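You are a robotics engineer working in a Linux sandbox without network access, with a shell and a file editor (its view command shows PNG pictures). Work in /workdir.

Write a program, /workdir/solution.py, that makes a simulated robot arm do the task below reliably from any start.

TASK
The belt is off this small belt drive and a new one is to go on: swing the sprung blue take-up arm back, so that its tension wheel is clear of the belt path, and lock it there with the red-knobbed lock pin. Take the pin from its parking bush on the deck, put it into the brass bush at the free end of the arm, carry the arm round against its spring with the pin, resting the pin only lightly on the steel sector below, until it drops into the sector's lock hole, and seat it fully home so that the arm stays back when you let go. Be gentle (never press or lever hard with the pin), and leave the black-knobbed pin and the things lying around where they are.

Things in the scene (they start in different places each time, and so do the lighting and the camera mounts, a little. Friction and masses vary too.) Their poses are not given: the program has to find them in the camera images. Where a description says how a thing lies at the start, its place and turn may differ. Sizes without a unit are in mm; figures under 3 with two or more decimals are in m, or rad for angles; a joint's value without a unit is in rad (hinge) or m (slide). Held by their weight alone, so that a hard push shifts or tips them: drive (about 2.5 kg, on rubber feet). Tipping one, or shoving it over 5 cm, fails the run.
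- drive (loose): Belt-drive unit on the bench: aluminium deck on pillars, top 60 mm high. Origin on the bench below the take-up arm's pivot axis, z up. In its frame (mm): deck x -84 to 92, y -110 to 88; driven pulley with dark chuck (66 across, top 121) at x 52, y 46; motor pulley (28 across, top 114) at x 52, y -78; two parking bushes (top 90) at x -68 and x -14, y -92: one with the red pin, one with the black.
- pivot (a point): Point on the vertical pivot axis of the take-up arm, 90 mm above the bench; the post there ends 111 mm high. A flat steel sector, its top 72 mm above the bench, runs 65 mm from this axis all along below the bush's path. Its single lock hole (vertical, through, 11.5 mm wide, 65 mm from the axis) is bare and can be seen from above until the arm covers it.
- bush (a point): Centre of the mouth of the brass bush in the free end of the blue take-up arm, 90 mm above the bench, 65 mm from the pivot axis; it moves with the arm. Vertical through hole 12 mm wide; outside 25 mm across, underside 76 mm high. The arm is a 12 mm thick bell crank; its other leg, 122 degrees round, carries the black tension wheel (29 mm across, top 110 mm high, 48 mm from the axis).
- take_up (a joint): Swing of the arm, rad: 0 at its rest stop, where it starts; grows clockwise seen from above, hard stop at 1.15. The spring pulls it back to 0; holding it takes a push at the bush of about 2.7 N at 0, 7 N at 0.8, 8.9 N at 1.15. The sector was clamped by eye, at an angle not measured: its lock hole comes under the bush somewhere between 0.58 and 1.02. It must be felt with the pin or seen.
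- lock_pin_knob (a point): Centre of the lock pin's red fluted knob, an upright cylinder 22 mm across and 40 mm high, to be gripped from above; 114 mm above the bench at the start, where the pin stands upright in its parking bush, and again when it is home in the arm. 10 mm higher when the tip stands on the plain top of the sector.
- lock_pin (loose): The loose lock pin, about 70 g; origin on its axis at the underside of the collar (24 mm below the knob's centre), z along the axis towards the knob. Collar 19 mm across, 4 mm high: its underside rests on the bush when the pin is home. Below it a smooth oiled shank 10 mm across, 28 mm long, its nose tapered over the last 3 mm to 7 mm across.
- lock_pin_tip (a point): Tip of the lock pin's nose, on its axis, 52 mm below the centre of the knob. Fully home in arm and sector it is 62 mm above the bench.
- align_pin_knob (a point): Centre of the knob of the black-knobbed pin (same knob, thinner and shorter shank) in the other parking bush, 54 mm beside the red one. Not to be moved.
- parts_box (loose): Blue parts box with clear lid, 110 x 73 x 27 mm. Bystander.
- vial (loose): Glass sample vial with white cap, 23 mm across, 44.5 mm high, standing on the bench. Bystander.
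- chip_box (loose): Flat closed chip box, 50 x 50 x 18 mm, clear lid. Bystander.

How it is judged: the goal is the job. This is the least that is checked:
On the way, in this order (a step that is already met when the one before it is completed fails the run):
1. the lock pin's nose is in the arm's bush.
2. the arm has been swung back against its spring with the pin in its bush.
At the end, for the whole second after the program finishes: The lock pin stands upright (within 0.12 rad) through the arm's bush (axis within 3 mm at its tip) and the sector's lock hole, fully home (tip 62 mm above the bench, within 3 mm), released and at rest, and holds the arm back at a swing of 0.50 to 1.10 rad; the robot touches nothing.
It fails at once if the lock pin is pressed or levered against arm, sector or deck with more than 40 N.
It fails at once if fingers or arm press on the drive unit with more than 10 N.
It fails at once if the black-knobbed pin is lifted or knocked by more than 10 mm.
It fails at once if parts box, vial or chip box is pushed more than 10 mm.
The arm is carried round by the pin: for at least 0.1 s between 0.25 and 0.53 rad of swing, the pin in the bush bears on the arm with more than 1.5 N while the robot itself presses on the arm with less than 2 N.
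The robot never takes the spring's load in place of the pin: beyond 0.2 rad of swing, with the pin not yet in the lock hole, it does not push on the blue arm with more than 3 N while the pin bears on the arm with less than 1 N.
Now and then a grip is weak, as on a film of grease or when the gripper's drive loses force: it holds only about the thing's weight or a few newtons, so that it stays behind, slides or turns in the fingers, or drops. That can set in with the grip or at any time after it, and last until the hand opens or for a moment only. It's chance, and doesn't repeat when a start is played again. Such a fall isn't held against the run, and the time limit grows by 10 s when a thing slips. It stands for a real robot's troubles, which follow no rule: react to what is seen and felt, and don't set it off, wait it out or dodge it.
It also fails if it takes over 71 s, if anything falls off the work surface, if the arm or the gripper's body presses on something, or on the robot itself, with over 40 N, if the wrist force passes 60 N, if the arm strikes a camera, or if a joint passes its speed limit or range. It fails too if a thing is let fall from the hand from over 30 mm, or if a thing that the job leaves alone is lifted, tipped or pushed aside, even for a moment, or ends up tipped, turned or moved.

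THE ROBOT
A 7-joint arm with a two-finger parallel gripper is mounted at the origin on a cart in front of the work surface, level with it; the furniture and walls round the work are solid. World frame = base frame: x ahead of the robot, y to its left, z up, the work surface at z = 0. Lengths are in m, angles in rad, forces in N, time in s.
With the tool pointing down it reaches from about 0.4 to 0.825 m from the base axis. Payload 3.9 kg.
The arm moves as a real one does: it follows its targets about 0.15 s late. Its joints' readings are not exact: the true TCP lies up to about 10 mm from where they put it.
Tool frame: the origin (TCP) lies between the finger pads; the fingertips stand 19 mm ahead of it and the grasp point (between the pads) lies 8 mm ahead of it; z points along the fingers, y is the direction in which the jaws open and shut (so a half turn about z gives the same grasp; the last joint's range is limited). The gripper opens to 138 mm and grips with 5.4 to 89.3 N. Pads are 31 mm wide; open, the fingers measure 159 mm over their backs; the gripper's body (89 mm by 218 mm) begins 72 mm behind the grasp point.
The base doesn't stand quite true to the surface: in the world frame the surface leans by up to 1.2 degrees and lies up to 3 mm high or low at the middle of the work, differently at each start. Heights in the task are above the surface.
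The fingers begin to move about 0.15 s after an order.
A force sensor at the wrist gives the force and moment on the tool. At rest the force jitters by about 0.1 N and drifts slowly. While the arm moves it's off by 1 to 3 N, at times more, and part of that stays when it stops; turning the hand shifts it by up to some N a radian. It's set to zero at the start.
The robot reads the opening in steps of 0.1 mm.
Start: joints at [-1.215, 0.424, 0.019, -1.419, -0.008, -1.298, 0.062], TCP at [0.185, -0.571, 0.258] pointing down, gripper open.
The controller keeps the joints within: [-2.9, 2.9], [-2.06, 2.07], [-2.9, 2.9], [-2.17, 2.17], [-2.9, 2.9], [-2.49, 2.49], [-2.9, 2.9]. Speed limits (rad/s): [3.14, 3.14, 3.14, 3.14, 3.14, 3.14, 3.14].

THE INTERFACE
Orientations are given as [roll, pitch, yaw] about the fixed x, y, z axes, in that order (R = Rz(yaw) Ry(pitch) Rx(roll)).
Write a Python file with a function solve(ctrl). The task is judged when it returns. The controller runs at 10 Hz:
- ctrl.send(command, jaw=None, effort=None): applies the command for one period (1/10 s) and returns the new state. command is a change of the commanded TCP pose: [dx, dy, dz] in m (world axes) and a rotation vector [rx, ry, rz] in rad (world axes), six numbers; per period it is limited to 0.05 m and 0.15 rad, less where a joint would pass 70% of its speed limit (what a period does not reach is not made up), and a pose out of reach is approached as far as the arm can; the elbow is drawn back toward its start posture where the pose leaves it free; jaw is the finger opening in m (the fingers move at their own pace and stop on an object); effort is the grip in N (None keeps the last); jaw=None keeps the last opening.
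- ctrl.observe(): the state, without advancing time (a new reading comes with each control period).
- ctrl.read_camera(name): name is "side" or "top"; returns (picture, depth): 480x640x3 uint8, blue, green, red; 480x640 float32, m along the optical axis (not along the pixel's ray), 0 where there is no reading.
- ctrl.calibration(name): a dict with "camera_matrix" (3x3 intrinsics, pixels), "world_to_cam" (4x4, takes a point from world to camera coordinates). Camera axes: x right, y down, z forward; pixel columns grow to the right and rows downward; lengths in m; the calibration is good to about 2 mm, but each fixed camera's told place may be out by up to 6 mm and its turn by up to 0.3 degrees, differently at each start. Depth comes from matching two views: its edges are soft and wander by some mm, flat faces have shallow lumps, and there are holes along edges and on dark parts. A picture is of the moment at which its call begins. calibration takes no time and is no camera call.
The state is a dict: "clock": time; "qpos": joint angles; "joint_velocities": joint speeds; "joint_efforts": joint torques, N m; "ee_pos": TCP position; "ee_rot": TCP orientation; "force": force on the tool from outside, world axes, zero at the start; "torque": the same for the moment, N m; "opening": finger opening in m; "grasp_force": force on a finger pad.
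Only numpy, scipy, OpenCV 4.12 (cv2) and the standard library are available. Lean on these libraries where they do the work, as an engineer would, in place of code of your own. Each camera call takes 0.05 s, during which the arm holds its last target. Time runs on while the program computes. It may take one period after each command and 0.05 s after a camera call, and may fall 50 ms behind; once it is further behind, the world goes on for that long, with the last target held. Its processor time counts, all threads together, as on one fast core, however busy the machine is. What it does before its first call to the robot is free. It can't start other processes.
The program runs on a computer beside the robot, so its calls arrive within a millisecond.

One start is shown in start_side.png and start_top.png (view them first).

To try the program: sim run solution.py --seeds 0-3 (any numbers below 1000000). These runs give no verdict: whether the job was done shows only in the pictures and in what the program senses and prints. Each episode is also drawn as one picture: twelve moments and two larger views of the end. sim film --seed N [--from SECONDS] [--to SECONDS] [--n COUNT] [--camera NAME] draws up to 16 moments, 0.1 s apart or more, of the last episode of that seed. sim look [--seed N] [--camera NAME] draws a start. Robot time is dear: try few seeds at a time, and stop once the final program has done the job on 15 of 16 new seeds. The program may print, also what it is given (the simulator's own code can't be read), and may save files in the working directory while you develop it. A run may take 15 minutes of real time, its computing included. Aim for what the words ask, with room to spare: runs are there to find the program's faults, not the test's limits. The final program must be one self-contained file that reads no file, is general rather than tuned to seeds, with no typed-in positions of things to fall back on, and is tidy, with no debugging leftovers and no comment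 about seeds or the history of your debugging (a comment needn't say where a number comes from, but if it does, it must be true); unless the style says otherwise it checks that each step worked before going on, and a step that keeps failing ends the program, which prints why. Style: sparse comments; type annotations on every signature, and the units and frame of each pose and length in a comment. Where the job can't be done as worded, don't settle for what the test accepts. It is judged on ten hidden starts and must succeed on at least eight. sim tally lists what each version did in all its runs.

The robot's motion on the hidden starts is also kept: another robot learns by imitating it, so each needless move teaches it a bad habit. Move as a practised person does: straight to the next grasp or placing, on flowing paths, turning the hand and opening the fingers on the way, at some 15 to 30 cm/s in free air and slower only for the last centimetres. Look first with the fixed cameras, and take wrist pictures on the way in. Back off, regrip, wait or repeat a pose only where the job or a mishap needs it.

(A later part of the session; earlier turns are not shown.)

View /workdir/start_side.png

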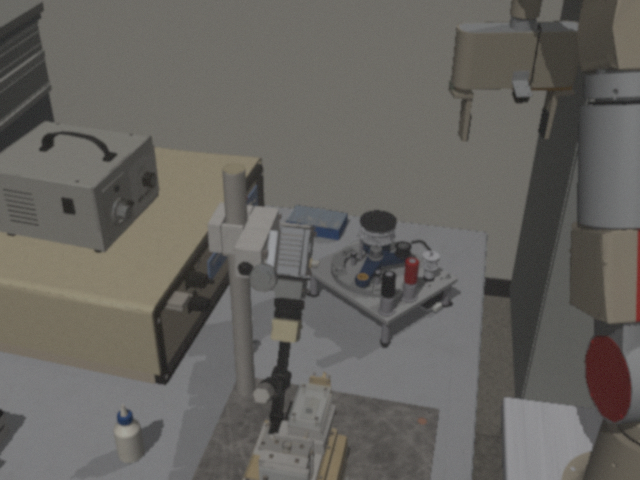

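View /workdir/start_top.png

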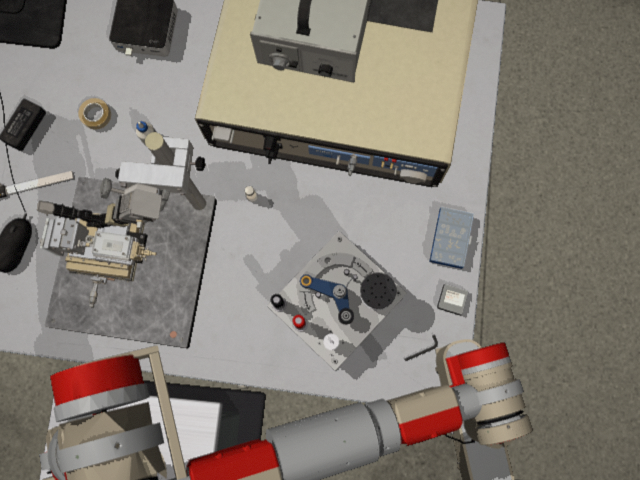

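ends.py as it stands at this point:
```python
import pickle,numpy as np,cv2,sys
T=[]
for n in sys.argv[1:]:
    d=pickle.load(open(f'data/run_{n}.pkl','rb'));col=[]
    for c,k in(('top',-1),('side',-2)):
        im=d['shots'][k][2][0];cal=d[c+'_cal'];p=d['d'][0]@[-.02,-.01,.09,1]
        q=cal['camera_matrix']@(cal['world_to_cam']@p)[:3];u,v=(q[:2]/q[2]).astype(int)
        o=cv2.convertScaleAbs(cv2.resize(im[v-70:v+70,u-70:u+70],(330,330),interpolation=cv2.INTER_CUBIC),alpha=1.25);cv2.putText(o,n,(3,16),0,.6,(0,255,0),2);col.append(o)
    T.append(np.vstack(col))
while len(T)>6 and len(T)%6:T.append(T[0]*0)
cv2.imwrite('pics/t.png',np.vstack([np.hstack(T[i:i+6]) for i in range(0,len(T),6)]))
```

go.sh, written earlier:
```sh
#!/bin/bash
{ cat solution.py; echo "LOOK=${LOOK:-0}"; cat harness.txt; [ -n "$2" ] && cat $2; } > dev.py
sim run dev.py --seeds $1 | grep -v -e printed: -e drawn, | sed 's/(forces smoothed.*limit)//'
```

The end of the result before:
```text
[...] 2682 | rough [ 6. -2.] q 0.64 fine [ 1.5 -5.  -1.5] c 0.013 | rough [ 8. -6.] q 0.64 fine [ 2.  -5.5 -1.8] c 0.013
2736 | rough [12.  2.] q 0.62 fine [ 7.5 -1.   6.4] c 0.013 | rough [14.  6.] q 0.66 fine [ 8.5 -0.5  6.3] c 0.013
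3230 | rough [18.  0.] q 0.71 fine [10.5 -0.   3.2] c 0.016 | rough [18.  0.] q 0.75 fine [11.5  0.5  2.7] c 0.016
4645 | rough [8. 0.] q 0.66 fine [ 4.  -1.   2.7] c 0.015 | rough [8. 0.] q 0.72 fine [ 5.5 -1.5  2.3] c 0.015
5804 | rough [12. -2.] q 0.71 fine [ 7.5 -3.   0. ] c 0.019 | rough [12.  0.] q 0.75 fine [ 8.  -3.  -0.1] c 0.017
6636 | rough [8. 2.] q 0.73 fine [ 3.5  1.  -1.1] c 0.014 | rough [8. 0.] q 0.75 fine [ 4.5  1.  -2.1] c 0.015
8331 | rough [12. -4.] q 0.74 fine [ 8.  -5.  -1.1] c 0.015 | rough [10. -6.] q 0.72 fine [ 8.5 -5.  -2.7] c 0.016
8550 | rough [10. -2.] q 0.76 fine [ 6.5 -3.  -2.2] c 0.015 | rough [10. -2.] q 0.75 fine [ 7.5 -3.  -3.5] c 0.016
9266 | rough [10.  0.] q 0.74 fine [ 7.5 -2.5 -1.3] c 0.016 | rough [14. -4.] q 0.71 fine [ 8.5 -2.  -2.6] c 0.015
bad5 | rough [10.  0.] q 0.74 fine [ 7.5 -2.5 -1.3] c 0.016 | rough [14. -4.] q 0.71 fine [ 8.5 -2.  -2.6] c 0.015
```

```bash
cd /workdir; cat > faults.txt <<'E'
_M={'2682':'weak_swing','1595':'weak_seat','1826':'aim','8331':'slide20','2736':'hole_late','9266':'drop_over_bush','8550':'drop_flight','0946':'hole_early'}
_X={'on':0,'done':0,'eff':8,'jaw':0.0}
_s2=solve
def solve(ctrl):
    _X['m']=_M['%04d'%(abs(ctrl.calibration('top')['world_to_cam'][0,3])*1e7%1e4)];print('FAULT',_X['m']);_s2(ctrl)
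_i=Hand.__init__
def _init(s,*a): _i(s,*a);_X['h']=s
Hand.__init__=_init
def FAULT(jaw,eff):
    m,h,d=_X['m'],_X['h'],_G['d']
    if eff: _X['eff']=eff
    if not _X['done']:
        if (m=='weak_swing' and _ph[-1]=='swing_arm' and d.swing(h.tip)>.4) or (m=='weak_seat' and _ph[-1]=='seat' and h.tip[2]<.0685) \
          or (m=='drop_over_bush' and _ph[-1]=='insert' and h.tip[2]<.094) or (m=='drop_flight' and _ph[-1]=='carry_to_bush' and h.tip[2]>.115): _X['on']=_X['done']=1
    if _X['on']:
        if m.startswith('weak'):
            if jaw: _X['on']=0
            return jaw,5.4
        _X['on']+=1
        if _X['on']>4: _X['on']=0;return 0.0,eff
        return .025,eff
    return jaw,eff
_cb=carry_to_bush
def carry_to_bush(h,d,p):
    if _X['m']=='aim' and not _X['done']: _X['done']=1;d=d._replace(rest=d.rest+.075)
    if _X['m']=='slide20' and not _X['done']: _X['done']=1;p=p+.02*UP;regrip(h,p)
    _cb(h,d,p)
_la=lock_arm
def lock_arm(h,d):
    if _X['m']=='hole_late': d=d._replace(hole=1.0)
    if _X['m']=='hole_early': d=d._replace(hole=.7)
    _la(h,d)
E
./go.sh 0-7 faults.txt | grep -v -e reach_pin -e release -e choose_yaw.0.0 -e grip_pin -e handerr
```

```text
seed 0: ran (18.32 s, 0.07 s of it while the program computed)
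  peaks : {'wrist_N': 17.09, 'joint_speed': 0.48}
    FAULT weak_swing
    drive [ 484.5 -382.0    3.9] yaw -154 park -14 rest 205.3 hole 0.673 cpu 0.067
     carry_to_bush  t 5.4 tip [-62.5 -23.0 102.5] sw 0.088 r 66.6 Fxy 2.6 Fz -3.5..4.4 op 21.2 
     insert         t 7.6 tip [-59.5 -28.3  71.6] sw -0.003 r 65.8 Fxy 1.1 Fz -1.1..4.6 op 21.2 
     swing_arm      t 9.2 tip [-67.7   8.8  72.5] sw 0.570 r 68.3 Fxy 6.6 Fz -1.0..6.1 op 25.3 
     swing_back     t 10.5 tip [-60.4 -27.0  74.9] sw 0.020 r 66.2 Fxy 5.0 Fz -0.9..6.2 op 22.4 
     regrip         t 11.7 tip [-58.5 -27.9  71.6] sw -0.004 r 64.8 Fxy 0.3 Fz -0.2..1.4 op 21.3 
     swing_arm      t 13.9 tip [-64.5  12.6  69.7] sw 0.634 r 65.7 Fxy 7.4 Fz -1.3..4.5 op 21.3 0.07117087992514155
     seat           t 15.2 tip [-64.2  14.6  61.4] sw 0.665 r 65.9 Fxy 8.8 Fz 1.6..9.0 op 21.3 True
     unload         t 16.0 tip [-64.6  12.6  61.3] sw 0.634 r 65.8 Fxy 7.9 Fz 8.4..14.9 op 21.3 True
      find_swing 0.5999999999999996 cpu 0.000
    The take-up arm is locked back.
    log 2682
seed 1: ran (20.39 s, 0.14 s of it while the program computed)
  peaks : {'wrist_N': 17.68, 'joint_speed': 0.31}
    FAULT weak_seat
    drive [ 492.3 -279.0    0.4] yaw -112 park -14 rest 205.6 hole 0.896 cpu 0.072
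     regrip         t 5.5 tip [-14.3 -92.2  61.4] sw -0.970 r 93.3 Fxy 0.1 Fz -1.2..0.6 op 21.2 
     carry_to_bush  t 7.3 tip [-62.1 -21.5 101.7] sw 0.114 r 65.7 Fxy 0.5 Fz -1.9..2.8 op 21.2 
     insert         t 9.7 tip [-58.9 -27.9  71.3] sw 0.004 r 65.2 Fxy 0.7 Fz -1.5..4.0 op 21.2 
     swing_arm      t 12.5 tip [-60.2  26.7  69.4] sw 0.864 r 65.9 Fxy 9.4 Fz -1.0..5.8 op 21.2 0.07067690819540744
     seat           t 12.8 tip [-59.6  28.5  68.2] sw 0.893 r 66.1 Fxy 7.6 Fz 2.6..3.2 op 22.6 False
     unload         t 13.5 tip [-54.8  28.9  66.5] sw 0.932 r 62.0 Fxy 5.6 Fz 0.4..6.5 op 22.6 True
     regrip         t 15.0 tip [-55.1  26.9  69.7] sw 0.900 r 61.3 Fxy 2.9 Fz -1.4..2.5 op 21.4 
     seat           t 17.0 tip [-53.1  29.5  61.5] sw 0.954 r 60.8 Fxy 7.7 Fz 1.3..6.8 op 21.5 True
     unload         t 18.0 tip [-54.2  27.9  61.3] sw 0.922 r 61.0 Fxy 9.5 Fz 7.0..15.3 op 21.4 True
      find_swing 0.8299999999999995 cpu 0.000
    The take-up arm is locked back.
    log 1595
seed 2: ran (20.82 s, 0.07 s of it while the program computed)
  peaks : {'wrist_N': 17.63, 'joint_speed': 0.35}
    FAULT aim
    drive [ 452.8 -315.8    1.5] yaw -119 park -68 rest 204.9 hole 0.942 cpu 0.069
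     carry_to_bush  t 6.4 tip [-56.6 -25.5 102.2] sw 0.011 r 62.1 Fxy 0.7 Fz -2.2..0.1 op 21.2 
     feel_for_mouth t 10.1 tip [-61.6 -28.6  87.0] sw -0.000 r 67.9 Fxy 2.8 Fz -0.6..13.7 op 21.2 True
     feel_for_mouth t 10.8 tip [-60.5 -29.9  85.1] sw -0.025 r 67.5 Fxy 6.7 Fz -0.2..6.7 op 21.2 False
     insert         t 10.8 tip [-60.5 -29.9  85.1] sw -0.025 r 67.5 Fxy 6.7 Fz -1.5..13.7 op 21.2 
     regrip         t 12.1 tip [-59.7 -27.2  71.9] sw 0.007 r 65.6 Fxy 7.1 Fz -1.3..2.0 op 21.2 
     swing_arm      t 16.0 tip [-56.3  35.9  68.7] sw 1.003 r 66.7 Fxy 8.9 Fz -0.8..5.6 op 21.9 0.06993106930125007
     seat           t 17.5 tip [-55.3  36.4  60.6] sw 1.018 r 66.2 Fxy 11.5 Fz 2.7..9.1 op 21.8 True
     unload         t 18.5 tip [-57.2  33.3  60.1] sw 0.961 r 66.2 Fxy 10.0 Fz 7.0..14.7 op 21.4 True
      find_swing 0.8799999999999996 cpu 0.000
    The take-up arm is locked back.
    log 1826
seed 3: ran (17.12 s, 0.07 s of it while the program computed)
  peaks : {'wrist_N': 17.47, 'joint_speed': 0.42}
    FAULT slide20
    drive [ 438.1 -369.9   -0.2] yaw -137 park -68 rest 205.4 hole 0.831 cpu 0.074
     regrip         t 5.0 tip [-68.1 -92.5  81.3] sw -0.493 r 114.8 Fxy 1.3 Fz -1.4..1.0 op 20.6 
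     carry_to_bush  t 6.4 tip [-60.1 -25.7 102.4] sw 0.039 r 65.3 Fxy 1.3 Fz -1.8..0.5 op 20.6 
     feel_for_mouth t 8.8 tip [-59.6 -28.9  94.1] sw -0.008 r 66.3 Fxy 3.7 Fz -1.4..11.5 op 20.6 False
     insert         t 8.8 tip [-59.6 -28.9  94.1] sw -0.008 r 66.3 Fxy 3.7 Fz -1.4..11.5 op 20.6 
     regrip         t 10.2 tip [-59.0 -28.0  71.6] sw 0.000 r 65.3 Fxy 4.7 Fz -1.8..1.1 op 21.3 
     swing_arm      t 12.7 tip [-62.0  22.3  69.4] sw 0.788 r 65.9 Fxy 8.6 Fz -1.2..5.1 op 21.3 0.07080546592107237
     seat           t 14.0 tip [-61.7  23.6  61.3] sw 0.810 r 66.0 Fxy 10.1 Fz 1.8..9.0 op 21.3 True
     unload         t 14.8 tip [-62.5  22.0  61.2] sw 0.782 r 66.3 Fxy 9.1 Fz 7.5..15.6 op 21.3 True
      find_swing 0.7299999999999996 cpu 0.000
    The take-up arm is locked back.
    log 8331
seed 4: ran (15.52 s, 0.07 s of it while the program computed)
  peaks : {'wrist_N': 16.82, 'joint_speed': 0.44}
    FAULT hole_late
    drive [ 469.8 -331.1   -3.1] yaw -152 park -68 rest 205.3 hole 0.735 cpu 0.055
     carry_to_bush  t 5.5 tip [-62.6 -22.6 102.5] sw 0.095 r 66.5 Fxy 1.9 Fz -3.1..0.4 op 21.3 
     insert         t 7.6 tip [-59.5 -27.8  71.7] sw 0.004 r 65.6 Fxy 0.6 Fz -1.3..2.9 op 21.3 
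     swing_arm      t 9.9 tip [-62.9  23.2  70.3] sw 0.795 r 67.0 Fxy 14.3 Fz -0.2..7.8 op 21.3 0.07044855819573767
     seat           t 12.5 tip [-63.7  20.8  61.5] sw 0.758 r 67.0 Fxy 15.8 Fz 2.3..10.3 op 21.3 True
     unload         t 13.2 tip [-64.5  18.9  61.4] sw 0.726 r 67.2 Fxy 7.9 Fz 7.8..14.8 op 21.3 True
      find_swing 0.6899999999999996 cpu 0.000
    The take-up arm is locked back.
    log 2736
seed 5: ran (20.1 s, 0.05 s of it while the program computed)
  peaks : {'wrist_N': 17.61, 'joint_speed': 0.42}
    FAULT drop_over_bush
    drive [ 455.5 -362.7    4.0] yaw -142 park -68 rest 205.5 hole 1.004 cpu 0.043
     regrip         t 6.8 tip [-68.2 -92.1  61.7] sw -0.488 r 114.6 Fxy 6.6 Fz -0.7..11.7 op 21.2 
     regrip         t 8.4 tip [-68.3 -92.0  61.6] sw -0.487 r 114.5 Fxy 0.4 Fz -0.1..0.4 op 21.2 
     carry_to_bush  t 10.1 tip [-61.0 -22.6 102.4] sw 0.091 r 65.1 Fxy 6.6 Fz -2.9..11.7 op 21.2 
     insert         t 11.2 tip [-59.0 -28.2  82.6] sw -0.001 r 65.4 Fxy 0.9 Fz -1.2..5.4 op 21.2 
     regrip         t 12.3 tip [-59.0 -28.2  71.6] sw -0.000 r 65.4 Fxy 2.6 Fz -0.3..11.4 op 21.2 
     swing_arm      t 15.4 tip [-57.2  33.7  69.5] sw 0.977 r 66.4 Fxy 10.3 Fz -1.0..6.2 op 21.2 0.0708804971269579
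     seat           t 16.9 tip [-56.6  35.1  61.1] sw 1.000 r 66.6 Fxy 11.0 Fz 2.3..10.0 op 21.2 True
     unload         t 17.8 tip [-57.9  33.3  61.1] sw 0.967 r 66.7 Fxy 9.6 Fz 7.1..15.5 op 21.2 True
      find_swing 0.9399999999999996 cpu 0.000
    The take-up arm is locked back.
    log 9266
seed 6: ran (9.41 s, 0.06 s of it while the program computed)
  peaks : {'wrist_N': 4.25, 'joint_speed': 0.42}
    FAULT drop_flight
    drive [ 454.7 -368.8    6.0] yaw -141 park -68 rest 205.4 hole 0.804 cpu 0.057
     carry_to_bush  t 5.2 tip [-55.2 -27.1 106.1] sw -0.014 r 61.5 Fxy 1.4 Fz -2.2..0.5 op 3.0 Setback('the pin slipped on the way to the arm')
    Setback: the pin slipped on the way to the arm
      find_pin Failure('the pin has fallen over and cannot be gripped upright') cpu 0.010
     look_for_pin   t 8.0 tip [334.8 -16.8 191.1] sw -2.649 r 335.2 Fxy 1.3 Fz -1.5..2.0 op 56.1 Failure('the pin has fallen over and cannot be gripped upright')
    Stopped: the pin has fallen over and cannot be gripped upright
    log 8550
seed 7: ran (18.7 s, 0.05 s of it while the program computed)
  peaks : {'wrist_N': 17.23, 'joint_speed': 0.43}
    FAULT hole_early
    drive [ 436.3 -369.9    6.2] yaw -129 park -14 rest 205.6 hole 0.996 cpu 0.060
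     carry_to_bush  t 5.0 tip [-59.7 -21.6 101.8] sw 0.099 r 63.5 Fxy 1.5 Fz -2.2..1.2 op 21.5 
     insert         t 7.2 tip [-58.9 -28.0  70.9] sw 0.003 r 65.2 Fxy 1.0 Fz -1.4..4.7 op 21.5 
     swing_arm      t 13.2 tip [-54.3  34.6  68.4] sw 1.013 r 64.4 Fxy 9.3 Fz -0.1..5.8 op 21.6 0.06963129115832395
     seat           t 15.7 tip [-54.5  33.6  60.5] sw 0.998 r 64.0 Fxy 11.4 Fz 2.5..9.2 op 21.6 True
     unload         t 16.4 tip [-56.6  31.5  60.2] sw 0.953 r 64.8 Fxy 8.8 Fz 7.0..17.5 op 21.5 True
      find_swing 0.9199999999999996 cpu 0.000
    The take-up arm is locked back.
    log 0946
8 run
```

```bash
cd /workdir; f(){ sed -E 's/sw .* F/F/' ; }; grep -v reach data/log_9266.txt | head -85 | f; echo; grep -v reach data/log_1826.txt | head -34 | f; echo;  grep -v reach data/log_1595.txt | head -20 | f;python3 ends.py 2682 1595 1826 8331 2736 9266 8550 0946
```

View /workdir/pics/t.png

```text
grip_pin 3.2 cmd [-68.0 -92.0  62.0] tip [-68.4 -92.0  61.9] F [-0.3  0.6  0.1] op 56.1 g 0.0
grip_pin 3.4 cmd [-68.0 -92.0  62.0] tip [-68.6 -92.0  61.7] F [-0.3  0.6  0.1] op 50.1 g 0.0
grip_pin 3.5 cmd [-68.0 -92.0  62.0] tip [-68.8 -92.1  61.6] F [-0.0 -0.0 -0.2] op 26.6 g 0.0
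grip_pin 3.5 cmd [-68.0 -92.0  61.9] tip [-68.8 -92.4  61.6] F [ 0.3 -0.8  0.3] op 21.8 g 8.0
grip_pin 3.6 cmd [-68.0 -92.0  61.9] tip [-68.9 -92.7  61.5] F [ 0.2 -1.5  0.7] op 21.3 g 29.9
grip_pin 3.8 cmd [-68.0 -92.0  61.9] tip [-68.9 -92.7  61.5] F [ 0.5 -1.4  0.2] op 21.5 g 20.3
grip_pin 3.9 cmd [-68.0 -92.0  61.9] tip [-69.0 -92.7  61.5] F [ 0.6 -1.3  0.3] op 21.5 g 20.2
grip_pin 4.0 cmd [-68.0 -92.0  61.9] tip [-69.1 -92.7  61.4] F [ 0.6 -1.2  1.4] op 21.5 g 20.2
grip_pin 4.0 cmd [-68.0 -92.0  61.9] tip [-69.3 -92.8  61.3] F [ 0.5 -1.2  1.6] op 21.5 g 20.2
grip_pin 4.2 cmd [-69.1 -92.7  61.4] tip [-69.8 -91.8  61.2] F [-0.0  0.1 -0.2] op 27.4 g 0.0
grip_pin 4.2 cmd [-69.1 -92.7  61.4] tip [-70.3 -91.3  61.1] F [ 0.0 -0.0 -0.0] op 49.2 g 0.0
grip_pin 4.3 cmd [-69.1 -92.7  61.4] tip [-70.1 -92.0  61.1] F [-0.0 -0.0  0.1] op 55.2 g 0.0
grip_pin 4.5 cmd [-69.1 -92.7  61.4] tip [-69.7 -92.5  60.9] F [-0.1  0.0  0.3] op 50.0 g 0.0
grip_pin 4.5 cmd [-69.1 -92.7  61.4] tip [-69.5 -92.7  60.8] F [-0.0  0.0  0.0] op 26.5 g 0.0
grip_pin 4.7 cmd [-69.1 -92.7  61.4] tip [-69.5 -92.7  60.8] F [0.1 0.0 0.2] op 21.7 g 8.0
grip_pin 4.8 cmd [-69.1 -92.7  61.4] tip [-69.5 -92.8  60.8] F [-0.0  0.0  0.2] op 21.2 g 45.0
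carry_to 4.8 cmd [-67.6 -91.9  64.2] tip [-68.0 -92.0  62.0] F [-0.0  0.1  0.0] op 21.2 g 45.0
carry_to 5.0 cmd [-67.7 -91.9  68.7] tip [-68.0 -92.0  62.0] F [-0.1  0.2 -0.0] op 21.2 g 45.0
carry_to 5.0 cmd [-67.7 -91.9  75.6] tip [-67.0 -94.2  62.1] F [-0.3  0.7 -1.4] op 21.7 g 8.2
carry_to 5.2 cmd [-67.8 -92.0  72.1] tip [-66.4 -94.5  66.6] F [-0.0  0.6  0.6] op 21.8 g 6.8
carry_to 5.2 cmd [-67.9 -92.0  65.5] tip [-67.0 -94.5  68.0] F [-0.1  0.6 -0.6] op 21.2 g 45.0
carry_to 5.3 cmd [-68.0 -92.0  62.0] tip [-67.4 -94.0  68.0] F [-0.0 -0.0 -0.9] op 21.2 g 45.0
carry_to 5.5 cmd [-68.0 -92.0  62.0] tip [-67.8 -92.6  67.3] F [ 2.0 -2.1 -0.8] op 21.2 g 45.0
carry_to 5.5 cmd [-68.0 -92.0  62.0] tip [-68.0 -92.3  67.0] F [ 2.6 -5.8 10.5] op 21.2 g 45.0
regrip   5.7 cmd [-68.0 -92.0  62.0] tip [-68.0 -92.3  66.9] F [ 2.7 -6.1 11.7] op 21.2 g 45.0
regrip   5.8 cmd [-68.0 -92.3  67.0] tip [-69.6 -89.2  66.2] F [ 0.1 -0.0 -0.1] op 27.1 g 0.0
regrip   5.8 cmd [-68.0 -92.3  67.0] tip [-70.2 -88.6  66.6] F [0.1 0.1 0.3] op 49.0 g 0.0
regrip   6.0 cmd [-68.0 -92.3  65.7] tip [-68.8 -91.6  66.8] F [ 0.0  0.2 -0.1] op 55.2 g 0.0
regrip   6.0 cmd [-68.0 -92.1  63.3] tip [-69.0 -91.3  66.6] F [-0.1 -0.1  0.3] op 55.9 g 0.0
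regrip   6.2 cmd [-68.0 -92.0  62.0] tip [-68.7 -91.9  65.1] F [-0.0 -0.0 -0.6] op 55.9 g 0.0
regrip   6.2 cmd [-68.0 -92.0  62.0] tip [-68.4 -92.2  63.2] F [ 0.1  0.1 -0.7] op 56.1 g 0.0
grip_pin 6.3 cmd [-68.0 -92.0  62.0] tip [-68.6 -92.3  62.3] F [ 0.0 -0.0 -0.5] op 56.1 g 0.0
grip_pin 6.5 cmd [-68.0 -92.0  62.0] tip [-68.6 -92.2  61.9] F [-0.1 -0.1 -0.5] op 50.1 g 0.0
grip_pin 6.5 cmd [-68.0 -92.0  62.0] tip [-68.6 -92.2  61.7] F [0.0 0.1 0.2] op 26.6 g 0.0
grip_pin 6.7 cmd [-68.0 -92.0  62.1] tip [-68.4 -92.1  61.7] F [-0.3 -0.0  0.4] op 21.7 g 8.0
grip_pin 6.8 cmd [-68.0 -92.0  62.1] tip [-68.2 -92.1  61.7] F [-0.3 -0.0  0.6] op 21.2 g 45.0
carry_to 6.8 cmd [-67.8 -91.9  64.0] tip [-68.0 -92.1  62.0] F [-0.0 -0.2  0.2] op 21.6 g 18.3
carry_to 7.0 cmd [-67.9 -91.9  63.5] tip [-68.0 -92.1  61.9] F [-0.1 -0.2  0.3] op 21.6 g 17.9
carry_to 7.0 cmd [-68.0 -92.0  62.5] tip [-68.0 -92.1  62.0] F [-0.1 -0.2  0.3] op 21.6 g 17.9
carry_to 7.2 cmd [-68.0 -92.0  62.0] tip [-68.0 -92.1  62.0] F [0.3 0.0 0.2] op 21.6 g 17.9
carry_to 7.2 cmd [-68.0 -92.0  62.0] tip [-68.1 -92.2  62.0] F [0.3 0.1 0.4] op 21.6 g 17.9
regrip   7.3 cmd [-68.0 -92.0  62.0] tip [-68.2 -92.2  62.0] F [0.4 0.1 0.2] op 21.6 g 17.9
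regrip   7.5 cmd [-68.1 -92.2  62.0] tip [-68.4 -92.2  62.0] F [0.1 0.0 0.2] op 27.4 g 0.0
regrip   7.5 cmd [-68.1 -92.2  62.0] tip [-68.6 -92.0  62.0] F [0.1 0.1 0.0] op 49.2 g 0.0
regrip   7.7 cmd [-68.1 -92.1  62.0] tip [-68.7 -91.9  62.0] F [0.1 0.1 0.1] op 55.2 g 0.0
regrip   7.8 cmd [-68.0 -92.0  62.0] tip [-68.8 -91.9  62.0] F [0.1 0.0 0.0] op 55.9 g 0.0
regrip   7.8 cmd [-68.0 -92.0  62.0] tip [-68.7 -91.9  61.9] F [0.1 0.0 0.1] op 55.9 g 0.0
regrip   8.0 cmd [-68.0 -92.0  62.0] tip [-68.7 -92.1  61.6] F [ 0.0 -0.1 -0.1] op 56.1 g 0.0
grip_pin 8.1 cmd [-68.0 -92.0  62.0] tip [-68.1 -91.9  61.6] F [0.1 0.0 0.0] op 56.1 g 0.0
grip_pin 8.2 cmd [-68.0 -92.0  62.0] tip [-68.2 -91.9  61.5] F [-0.0  0.0  0.3] op 50.1 g 0.0
grip_pin 8.2 cmd [-68.0 -92.0  62.0] tip [-68.3 -91.9  61.6] F [0.1 0.0 0.1] op 26.6 g 0.0
grip_pin 8.3 cmd [-68.0 -92.0  62.0] tip [-68.3 -91.9  61.6] F [ 0.1 -0.1  0.2] op 21.7 g 8.0
grip_pin 8.4 cmd [-68.0 -92.0  62.0] tip [-68.3 -92.0  61.6] F [ 0.0 -0.1  0.4] op 21.2 g 45.0
carry_to 8.6 cmd [-67.7 -92.0  64.0] tip [-68.0 -92.0  62.0] F [ 0.0 -0.1  0.3] op 21.2 g 45.0
carry_to 8.7 cmd [-67.7 -92.0  68.5] tip [-68.0 -92.0  62.0] F [-0.1  0.2  0.1] op 21.2 g 45.0
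carry_to 8.8 cmd [-67.8 -92.0  75.4] tip [-67.7 -92.7  62.2] F [-0.2  0.6 -1.1] op 21.2 g 45.0
carry_to 8.8 cmd [-67.8 -92.0  84.4] tip [-67.1 -94.2  66.9] F [-0.9  2.8 -2.9] op 21.2 g 45.0
carry_to 8.9 cmd [-67.9 -92.0  95.0] tip [-67.4 -94.2  76.8] F [ 0.1  2.2 -2.0] op 21.2 g 45.0
carry_to 9.1 cmd [-68.0 -92.0 106.9] tip [-67.7 -94.3  88.2] F [-0.0  0.4 -0.8] op 21.2 g 45.0
carry_to 9.2 cmd [-67.7 -89.9 118.7] tip [-67.2 -95.5 100.4] F [ 0.0  0.1 -0.2] op 21.2 g 45.0
carry_to 9.2 cmd [-65.9 -77.3 121.4] tip [-67.8 -93.0 112.2] F [-0.2 -0.6  0.4] op 21.2 g 45.0
carry_to 9.3 cmd [-64.0 -64.3 122.0] tip [-66.5 -82.3 121.0] F [ 0.3 -0.6  1.0] op 21.2 g 45.0
carry_to 9.4 cmd [-62.1 -51.8 121.8] tip [-64.3 -68.5 124.3] F [ 0.1  0.2 -1.1] op 21.2 g 45.0
carry_to 9.6 cmd [-60.4 -40.1 120.7] tip [-61.8 -56.9 123.7] F [ 0.2 -0.1 -1.2] op 21.2 g 45.0
carry_to 9.7 cmd [-59.0 -30.3 117.2] tip [-60.6 -45.1 121.7] F [ 0.0  0.1 -0.3] op 21.2 g 45.0
carry_to 9.8 cmd [-58.7 -28.0 109.0] tip [-59.5 -34.3 118.0] F [ 0.2  0.2 -0.4] op 21.2 g 45.0
carry_to 9.8 cmd [-58.7 -28.0 102.0] tip [-58.3 -28.8 111.5] F [ 0.2  0.1 -0.6] op 21.2 g 45.0
carry_to 9.9 cmd [-58.7 -28.0  97.6] tip [-57.7 -28.1 106.1] F [ 0.4 -0.4 -1.6] op 21.2 g 45.0
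carry_to 10.1 cmd [-58.7 -28.0  96.0] tip [-61.0 -22.6 102.4] F [ 0.1  0.3 -0.5] op 21.2 g 45.0
insert   10.2 cmd [-58.7 -28.0  96.0] tip [-61.6 -25.9  98.7] F [-0.2 -0.1 -1.2] op 21.2 g 45.0
insert   10.2 cmd [-58.7 -28.0  96.0] tip [-59.6 -28.5  96.9] F [ 0.3 -0.2 -1.2] op 21.2 g 45.0
insert   10.3 cmd [-58.7 -28.0  96.0] tip [-59.6 -27.8  96.5] F [ 0.1  0.2 -0.8] op 21.2 g 45.0
insert   10.4 cmd [-58.7 -28.0  94.0] tip [-59.5 -28.0  95.9] F [-0.0 -0.2 -0.1] op 21.2 g 45.0
insert   10.6 cmd [-58.7 -28.1  92.0] tip [-59.2 -28.0  94.5] F [-0.0 -0.1 -0.2] op 21.2 g 45.0
insert   10.7 cmd [-58.7 -28.1  90.0] tip [-59.1 -28.2  92.4] F [-0.0 -0.1 -0.3] op 21.2 g 45.0
insert   10.8 cmd [-58.7 -28.1  88.0] tip [-59.0 -28.2  90.4] F [-0.0 -0.1  0.0] op 21.2 g 45.0
insert   10.8 cmd [-58.7 -28.1  86.0] tip [-59.0 -28.1  88.4] F [-0.0 -0.1  1.0] op 23.5 g 0.0
insert   10.9 cmd [-58.7 -28.1  84.0] tip [-59.0 -28.0  86.5] F [-0.0 -0.1  0.8] op 24.8 g 0.0
insert   11.1 cmd [-58.7 -28.1  82.0] tip [-59.0 -28.1  84.4] F [-0.1 -0.0  1.0] op 24.9 g 0.0
insert   11.2 cmd [-58.7 -28.1  80.0] tip [-59.0 -28.2  82.6] F [ 0.1 -0.9  5.4] op 21.2 g 45.1
regrip   11.2 cmd [-58.7 -28.1  80.0] tip [-59.2 -28.0  82.4] F [ 0.2 -2.6 11.4] op 21.1 g 45.0
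regrip   11.3 cmd [-59.0 -28.2  82.6] tip [-59.7 -26.7  80.9] F [-0.1 -0.0 -0.3] op 26.9 g 0.0
regrip   11.4 cmd [-59.0 -28.2  82.6] tip [-60.2 -26.1  81.0] F [-0.1  0.0  2.1] op 48.9 g 0.0
regrip   11.6 cmd [-58.9 -28.1  79.8] tip [-59.4 -28.2  80.5] F [-0.1 -0.1  0.6] op 55.2 g 0.0
regrip   11.7 cmd [-58.7 -28.0  74.7] tip [-58.7 -29.2  79.9] F [-0.0 -0.0  1.2] op 55.9 g 0.0

grip_pin 3.3 cmd [-68.0 -92.0  62.0] tip [-68.2 -91.8  62.0] F [-0.0 -0.0  0.0] op 56.1 g 0.0
grip_pin 3.4 cmd [-68.0 -92.0  62.0] tip [-68.3 -91.9  61.7] F [-0.0 -0.0  0.4] op 50.1 g 0.0
grip_pin 3.5 cmd [-68.0 -92.0  62.0] tip [-68.3 -92.2  61.5] F [ 0.0  0.0 -0.1] op 26.6 g 0.0
grip_pin 3.6 cmd [-68.0 -92.0  62.0] tip [-68.3 -92.5  61.4] F [-0.0 -0.3  1.2] op 21.8 g 8.0
grip_pin 3.7 cmd [-68.0 -92.0  62.0] tip [-68.2 -92.8  61.2] F [-0.0 -0.3  1.3] op 21.4 g 25.3
grip_pin 3.8 cmd [-68.0 -92.0  62.0] tip [-68.2 -93.0  61.0] F [0.0 0.2 0.2] op 21.8 g 3.2
grip_pin 3.9 cmd [-68.0 -92.0  62.0] tip [-68.2 -93.0  60.8] F [0.0 0.1 0.4] op 21.8 g 3.0
grip_pin 4.0 cmd [-68.0 -92.0  62.0] tip [-68.2 -93.0  60.7] F [0.0 0.1 0.4] op 21.8 g 3.0
grip_pin 4.1 cmd [-68.0 -92.0  62.0] tip [-68.2 -93.0  60.6] F [0.0 0.1 0.3] op 21.8 g 3.0
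grip_pin 4.2 cmd [-68.2 -93.0  60.7] tip [-68.2 -93.2  60.4] F [ 0.0 -0.0  0.1] op 27.8 g 0.0
grip_pin 4.3 cmd [-68.2 -93.0  60.7] tip [-68.4 -93.6  60.2] F [-0.0 -0.0  0.1] op 49.5 g 0.0
grip_pin 4.4 cmd [-68.2 -93.0  60.7] tip [-68.5 -93.6  60.1] F [ 0.0 -0.0  0.1] op 55.2 g 0.0
grip_pin 4.5 cmd [-68.2 -93.0  60.7] tip [-68.5 -93.6  60.0] F [ 0.0 -0.1  0.2] op 50.0 g 0.0
grip_pin 4.6 cmd [-68.2 -93.0  60.7] tip [-68.5 -93.7  59.9] F [-0.0  0.0  0.2] op 26.5 g 0.0
grip_pin 4.7 cmd [-68.2 -93.0  60.7] tip [-68.5 -93.7  59.9] F [-0.0  0.2  0.6] op 21.7 g 8.0
grip_pin 4.8 cmd [-68.2 -93.0  60.7] tip [-68.5 -93.7  59.8] F [-0.1  0.2  1.0] op 21.2 g 45.0
carry_to 4.9 cmd [-67.8 -91.4  64.4] tip [-68.0 -92.0  62.1] F [ 0.0 -0.0 -0.5] op 21.2 g 45.0
carry_to 5.0 cmd [-67.8 -91.4  68.8] tip [-68.0 -91.7  62.8] F [ 0.0  0.1 -1.1] op 21.2 g 45.0
carry_to 5.1 cmd [-67.8 -91.5  75.5] tip [-68.0 -92.4  64.3] F [-0.0  0.1 -2.2] op 21.2 g 45.0
carry_to 5.2 cmd [-67.9 -91.6  84.3] tip [-68.0 -92.8  70.0] F [ 0.0  0.1 -1.9] op 21.2 g 45.0
carry_to 5.3 cmd [-67.9 -91.8  94.6] tip [-68.2 -92.3  78.8] F [-0.0  0.1 -1.4] op 21.2 g 45.0
carry_to 5.4 cmd [-68.0 -91.9 106.2] tip [-68.6 -92.0  89.3] F [ 0.0  0.1 -1.8] op 21.2 g 45.0
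carry_to 5.5 cmd [-67.8 -90.8 118.1] tip [-69.0 -92.0 100.8] F [ 0.0  0.1 -1.4] op 21.2 g 45.0
carry_to 5.6 cmd [-65.5 -78.8 121.3] tip [-68.9 -90.8 112.2] F [ 0.1 -0.5 -0.2] op 21.2 g 45.0
carry_to 5.7 cmd [-63.2 -66.3 122.0] tip [-68.1 -81.9 120.4] F [-0.2 -0.6  0.1] op 21.2 g 45.0
carry_to 5.8 cmd [-60.9 -54.1 121.8] tip [-65.1 -69.6 123.5] F [-0.1  0.2 -0.5] op 21.2 g 45.0
carry_to 5.9 cmd [-58.8 -42.9 120.6] tip [-61.6 -58.8 123.2] F [ 0.0  0.0 -0.8] op 21.2 g 45.0
carry_to 6.0 cmd [-57.1 -33.5 116.8] tip [-58.4 -47.5 121.5] F [ 0.2  0.1 -0.9] op 21.2 g 45.0
carry_to 6.1 cmd [-56.7 -31.7 108.6] tip [-57.1 -37.1 117.7] F [ 0.1  0.1 -0.1] op 21.2 g 45.0
carry_to 6.2 cmd [-56.7 -31.7 101.9] tip [-56.5 -32.5 111.2] F [ 0.0  0.0 -1.4] op 21.2 g 45.0
carry_to 6.3 cmd [-56.7 -31.7  97.5] tip [-56.4 -31.6 106.0] F [-0.0 -0.4 -1.6] op 21.2 g 45.0
carry_to 6.4 cmd [-56.7 -31.7  96.0] tip [-56.6 -25.5 102.2] F [-0.0  0.7 -1.9] op 21.2 g 45.0
insert   6.5 cmd [-56.7 -31.7  96.0] tip [-56.3 -28.6  98.6] F [ 0.1  0.1 -1.5] op 21.2 g 45.0
insert   6.6 cmd [-56.7 -31.7  96.0] tip [-56.6 -31.7  96.9] F [-0.1 -0.2 -1.5] op 21.2 g 45.0

grip_pin 3.3 cmd [-14.0 -92.0  62.0] tip [-13.6 -91.9  61.9] F [-0.0 -0.1 -0.1] op 56.1 g 0.0
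grip_pin 3.4 cmd [-14.0 -92.0  62.0] tip [-14.0 -92.0  61.6] F [ 0.0 -0.1  0.2] op 50.1 g 0.0
grip_pin 3.5 cmd [-14.0 -92.0  62.0] tip [-14.2 -92.2  61.5] F [-0.0  0.0 -0.5] op 26.6 g 0.0
grip_pin 3.6 cmd [-14.0 -92.0  61.8] tip [-14.3 -92.4  61.4] F [0.0 0.1 0.6] op 21.7 g 8.0
grip_pin 3.7 cmd [-14.0 -92.0  61.8] tip [-14.3 -92.4  61.4] F [0.0 0.2 2.3] op 21.2 g 45.0
carry_to 3.8 cmd [-13.8 -91.6  63.8] tip [-14.0 -92.0  62.0] F [0.1 0.2 2.8] op 21.2 g 45.0
carry_to 3.9 cmd [-13.8 -91.6  67.7] tip [-14.1 -92.1  61.8] F [ 0.2  0.2 -0.0] op 21.6 g 14.2
carry_to 4.0 cmd [-13.8 -91.7  66.2] tip [-14.3 -93.1  61.8] F [ 0.0  0.3 -0.8] op 21.8 g 6.8
carry_to 4.1 cmd [-13.9 -91.9  63.5] tip [-14.4 -93.8  62.3] F [-0.0  0.1 -0.9] op 21.8 g 6.8
carry_to 4.2 cmd [-14.0 -92.0  62.0] tip [-14.5 -93.9  62.4] F [-0.0  0.0 -1.0] op 21.8 g 6.8
carry_to 4.3 cmd [-14.0 -92.0  62.0] tip [-14.5 -93.9  62.4] F [ 0.0 -0.0 -1.2] op 21.8 g 6.8
regrip   4.4 cmd [-14.0 -92.0  62.0] tip [-14.5 -93.9  62.5] F [ 0.0 -0.1 -1.2] op 21.8 g 6.8
regrip   4.5 cmd [-14.5 -93.9  62.4] tip [-14.5 -93.5  62.3] F [-0.0 -0.0 -0.8] op 27.6 g 0.0
regrip   4.6 cmd [-14.5 -93.9  62.4] tip [-14.6 -92.9  62.4] F [ 0.0  0.1 -0.3] op 49.4 g 0.0
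regrip   4.7 cmd [-14.3 -93.4  62.3] tip [-14.7 -92.7  62.5] F [-0.0  0.1 -0.3] op 55.2 g 0.0
regrip   4.8 cmd [-14.1 -92.5  62.1] tip [-14.7 -92.7  62.5] F [-0.0  0.0 -0.2] op 55.9 g 0.0
regrip   4.9 cmd [-14.0 -92.0  62.0] tip [-14.6 -93.1  61.9] F [ 0.0 -0.0 -0.3] op 55.9 g 0.0
regrip   5.0 cmd [-14.0 -92.0  62.0] tip [-14.5 -93.4  61.3] F [ 0.0  0.0 -0.1] op 56.1 g 0.0
grip_pin 5.1 cmd [-14.0 -92.0  62.0] tip [-14.4 -93.4  61.0] F [-0.0 -0.1 -0.1] op 56.1 g 0.0
grip_pin 5.2 cmd [-14.0 -92.0  62.0] tip [-14.4 -92.3  61.4] F [-0.0  0.0 -0.1] op 50.1 g 0.0
```

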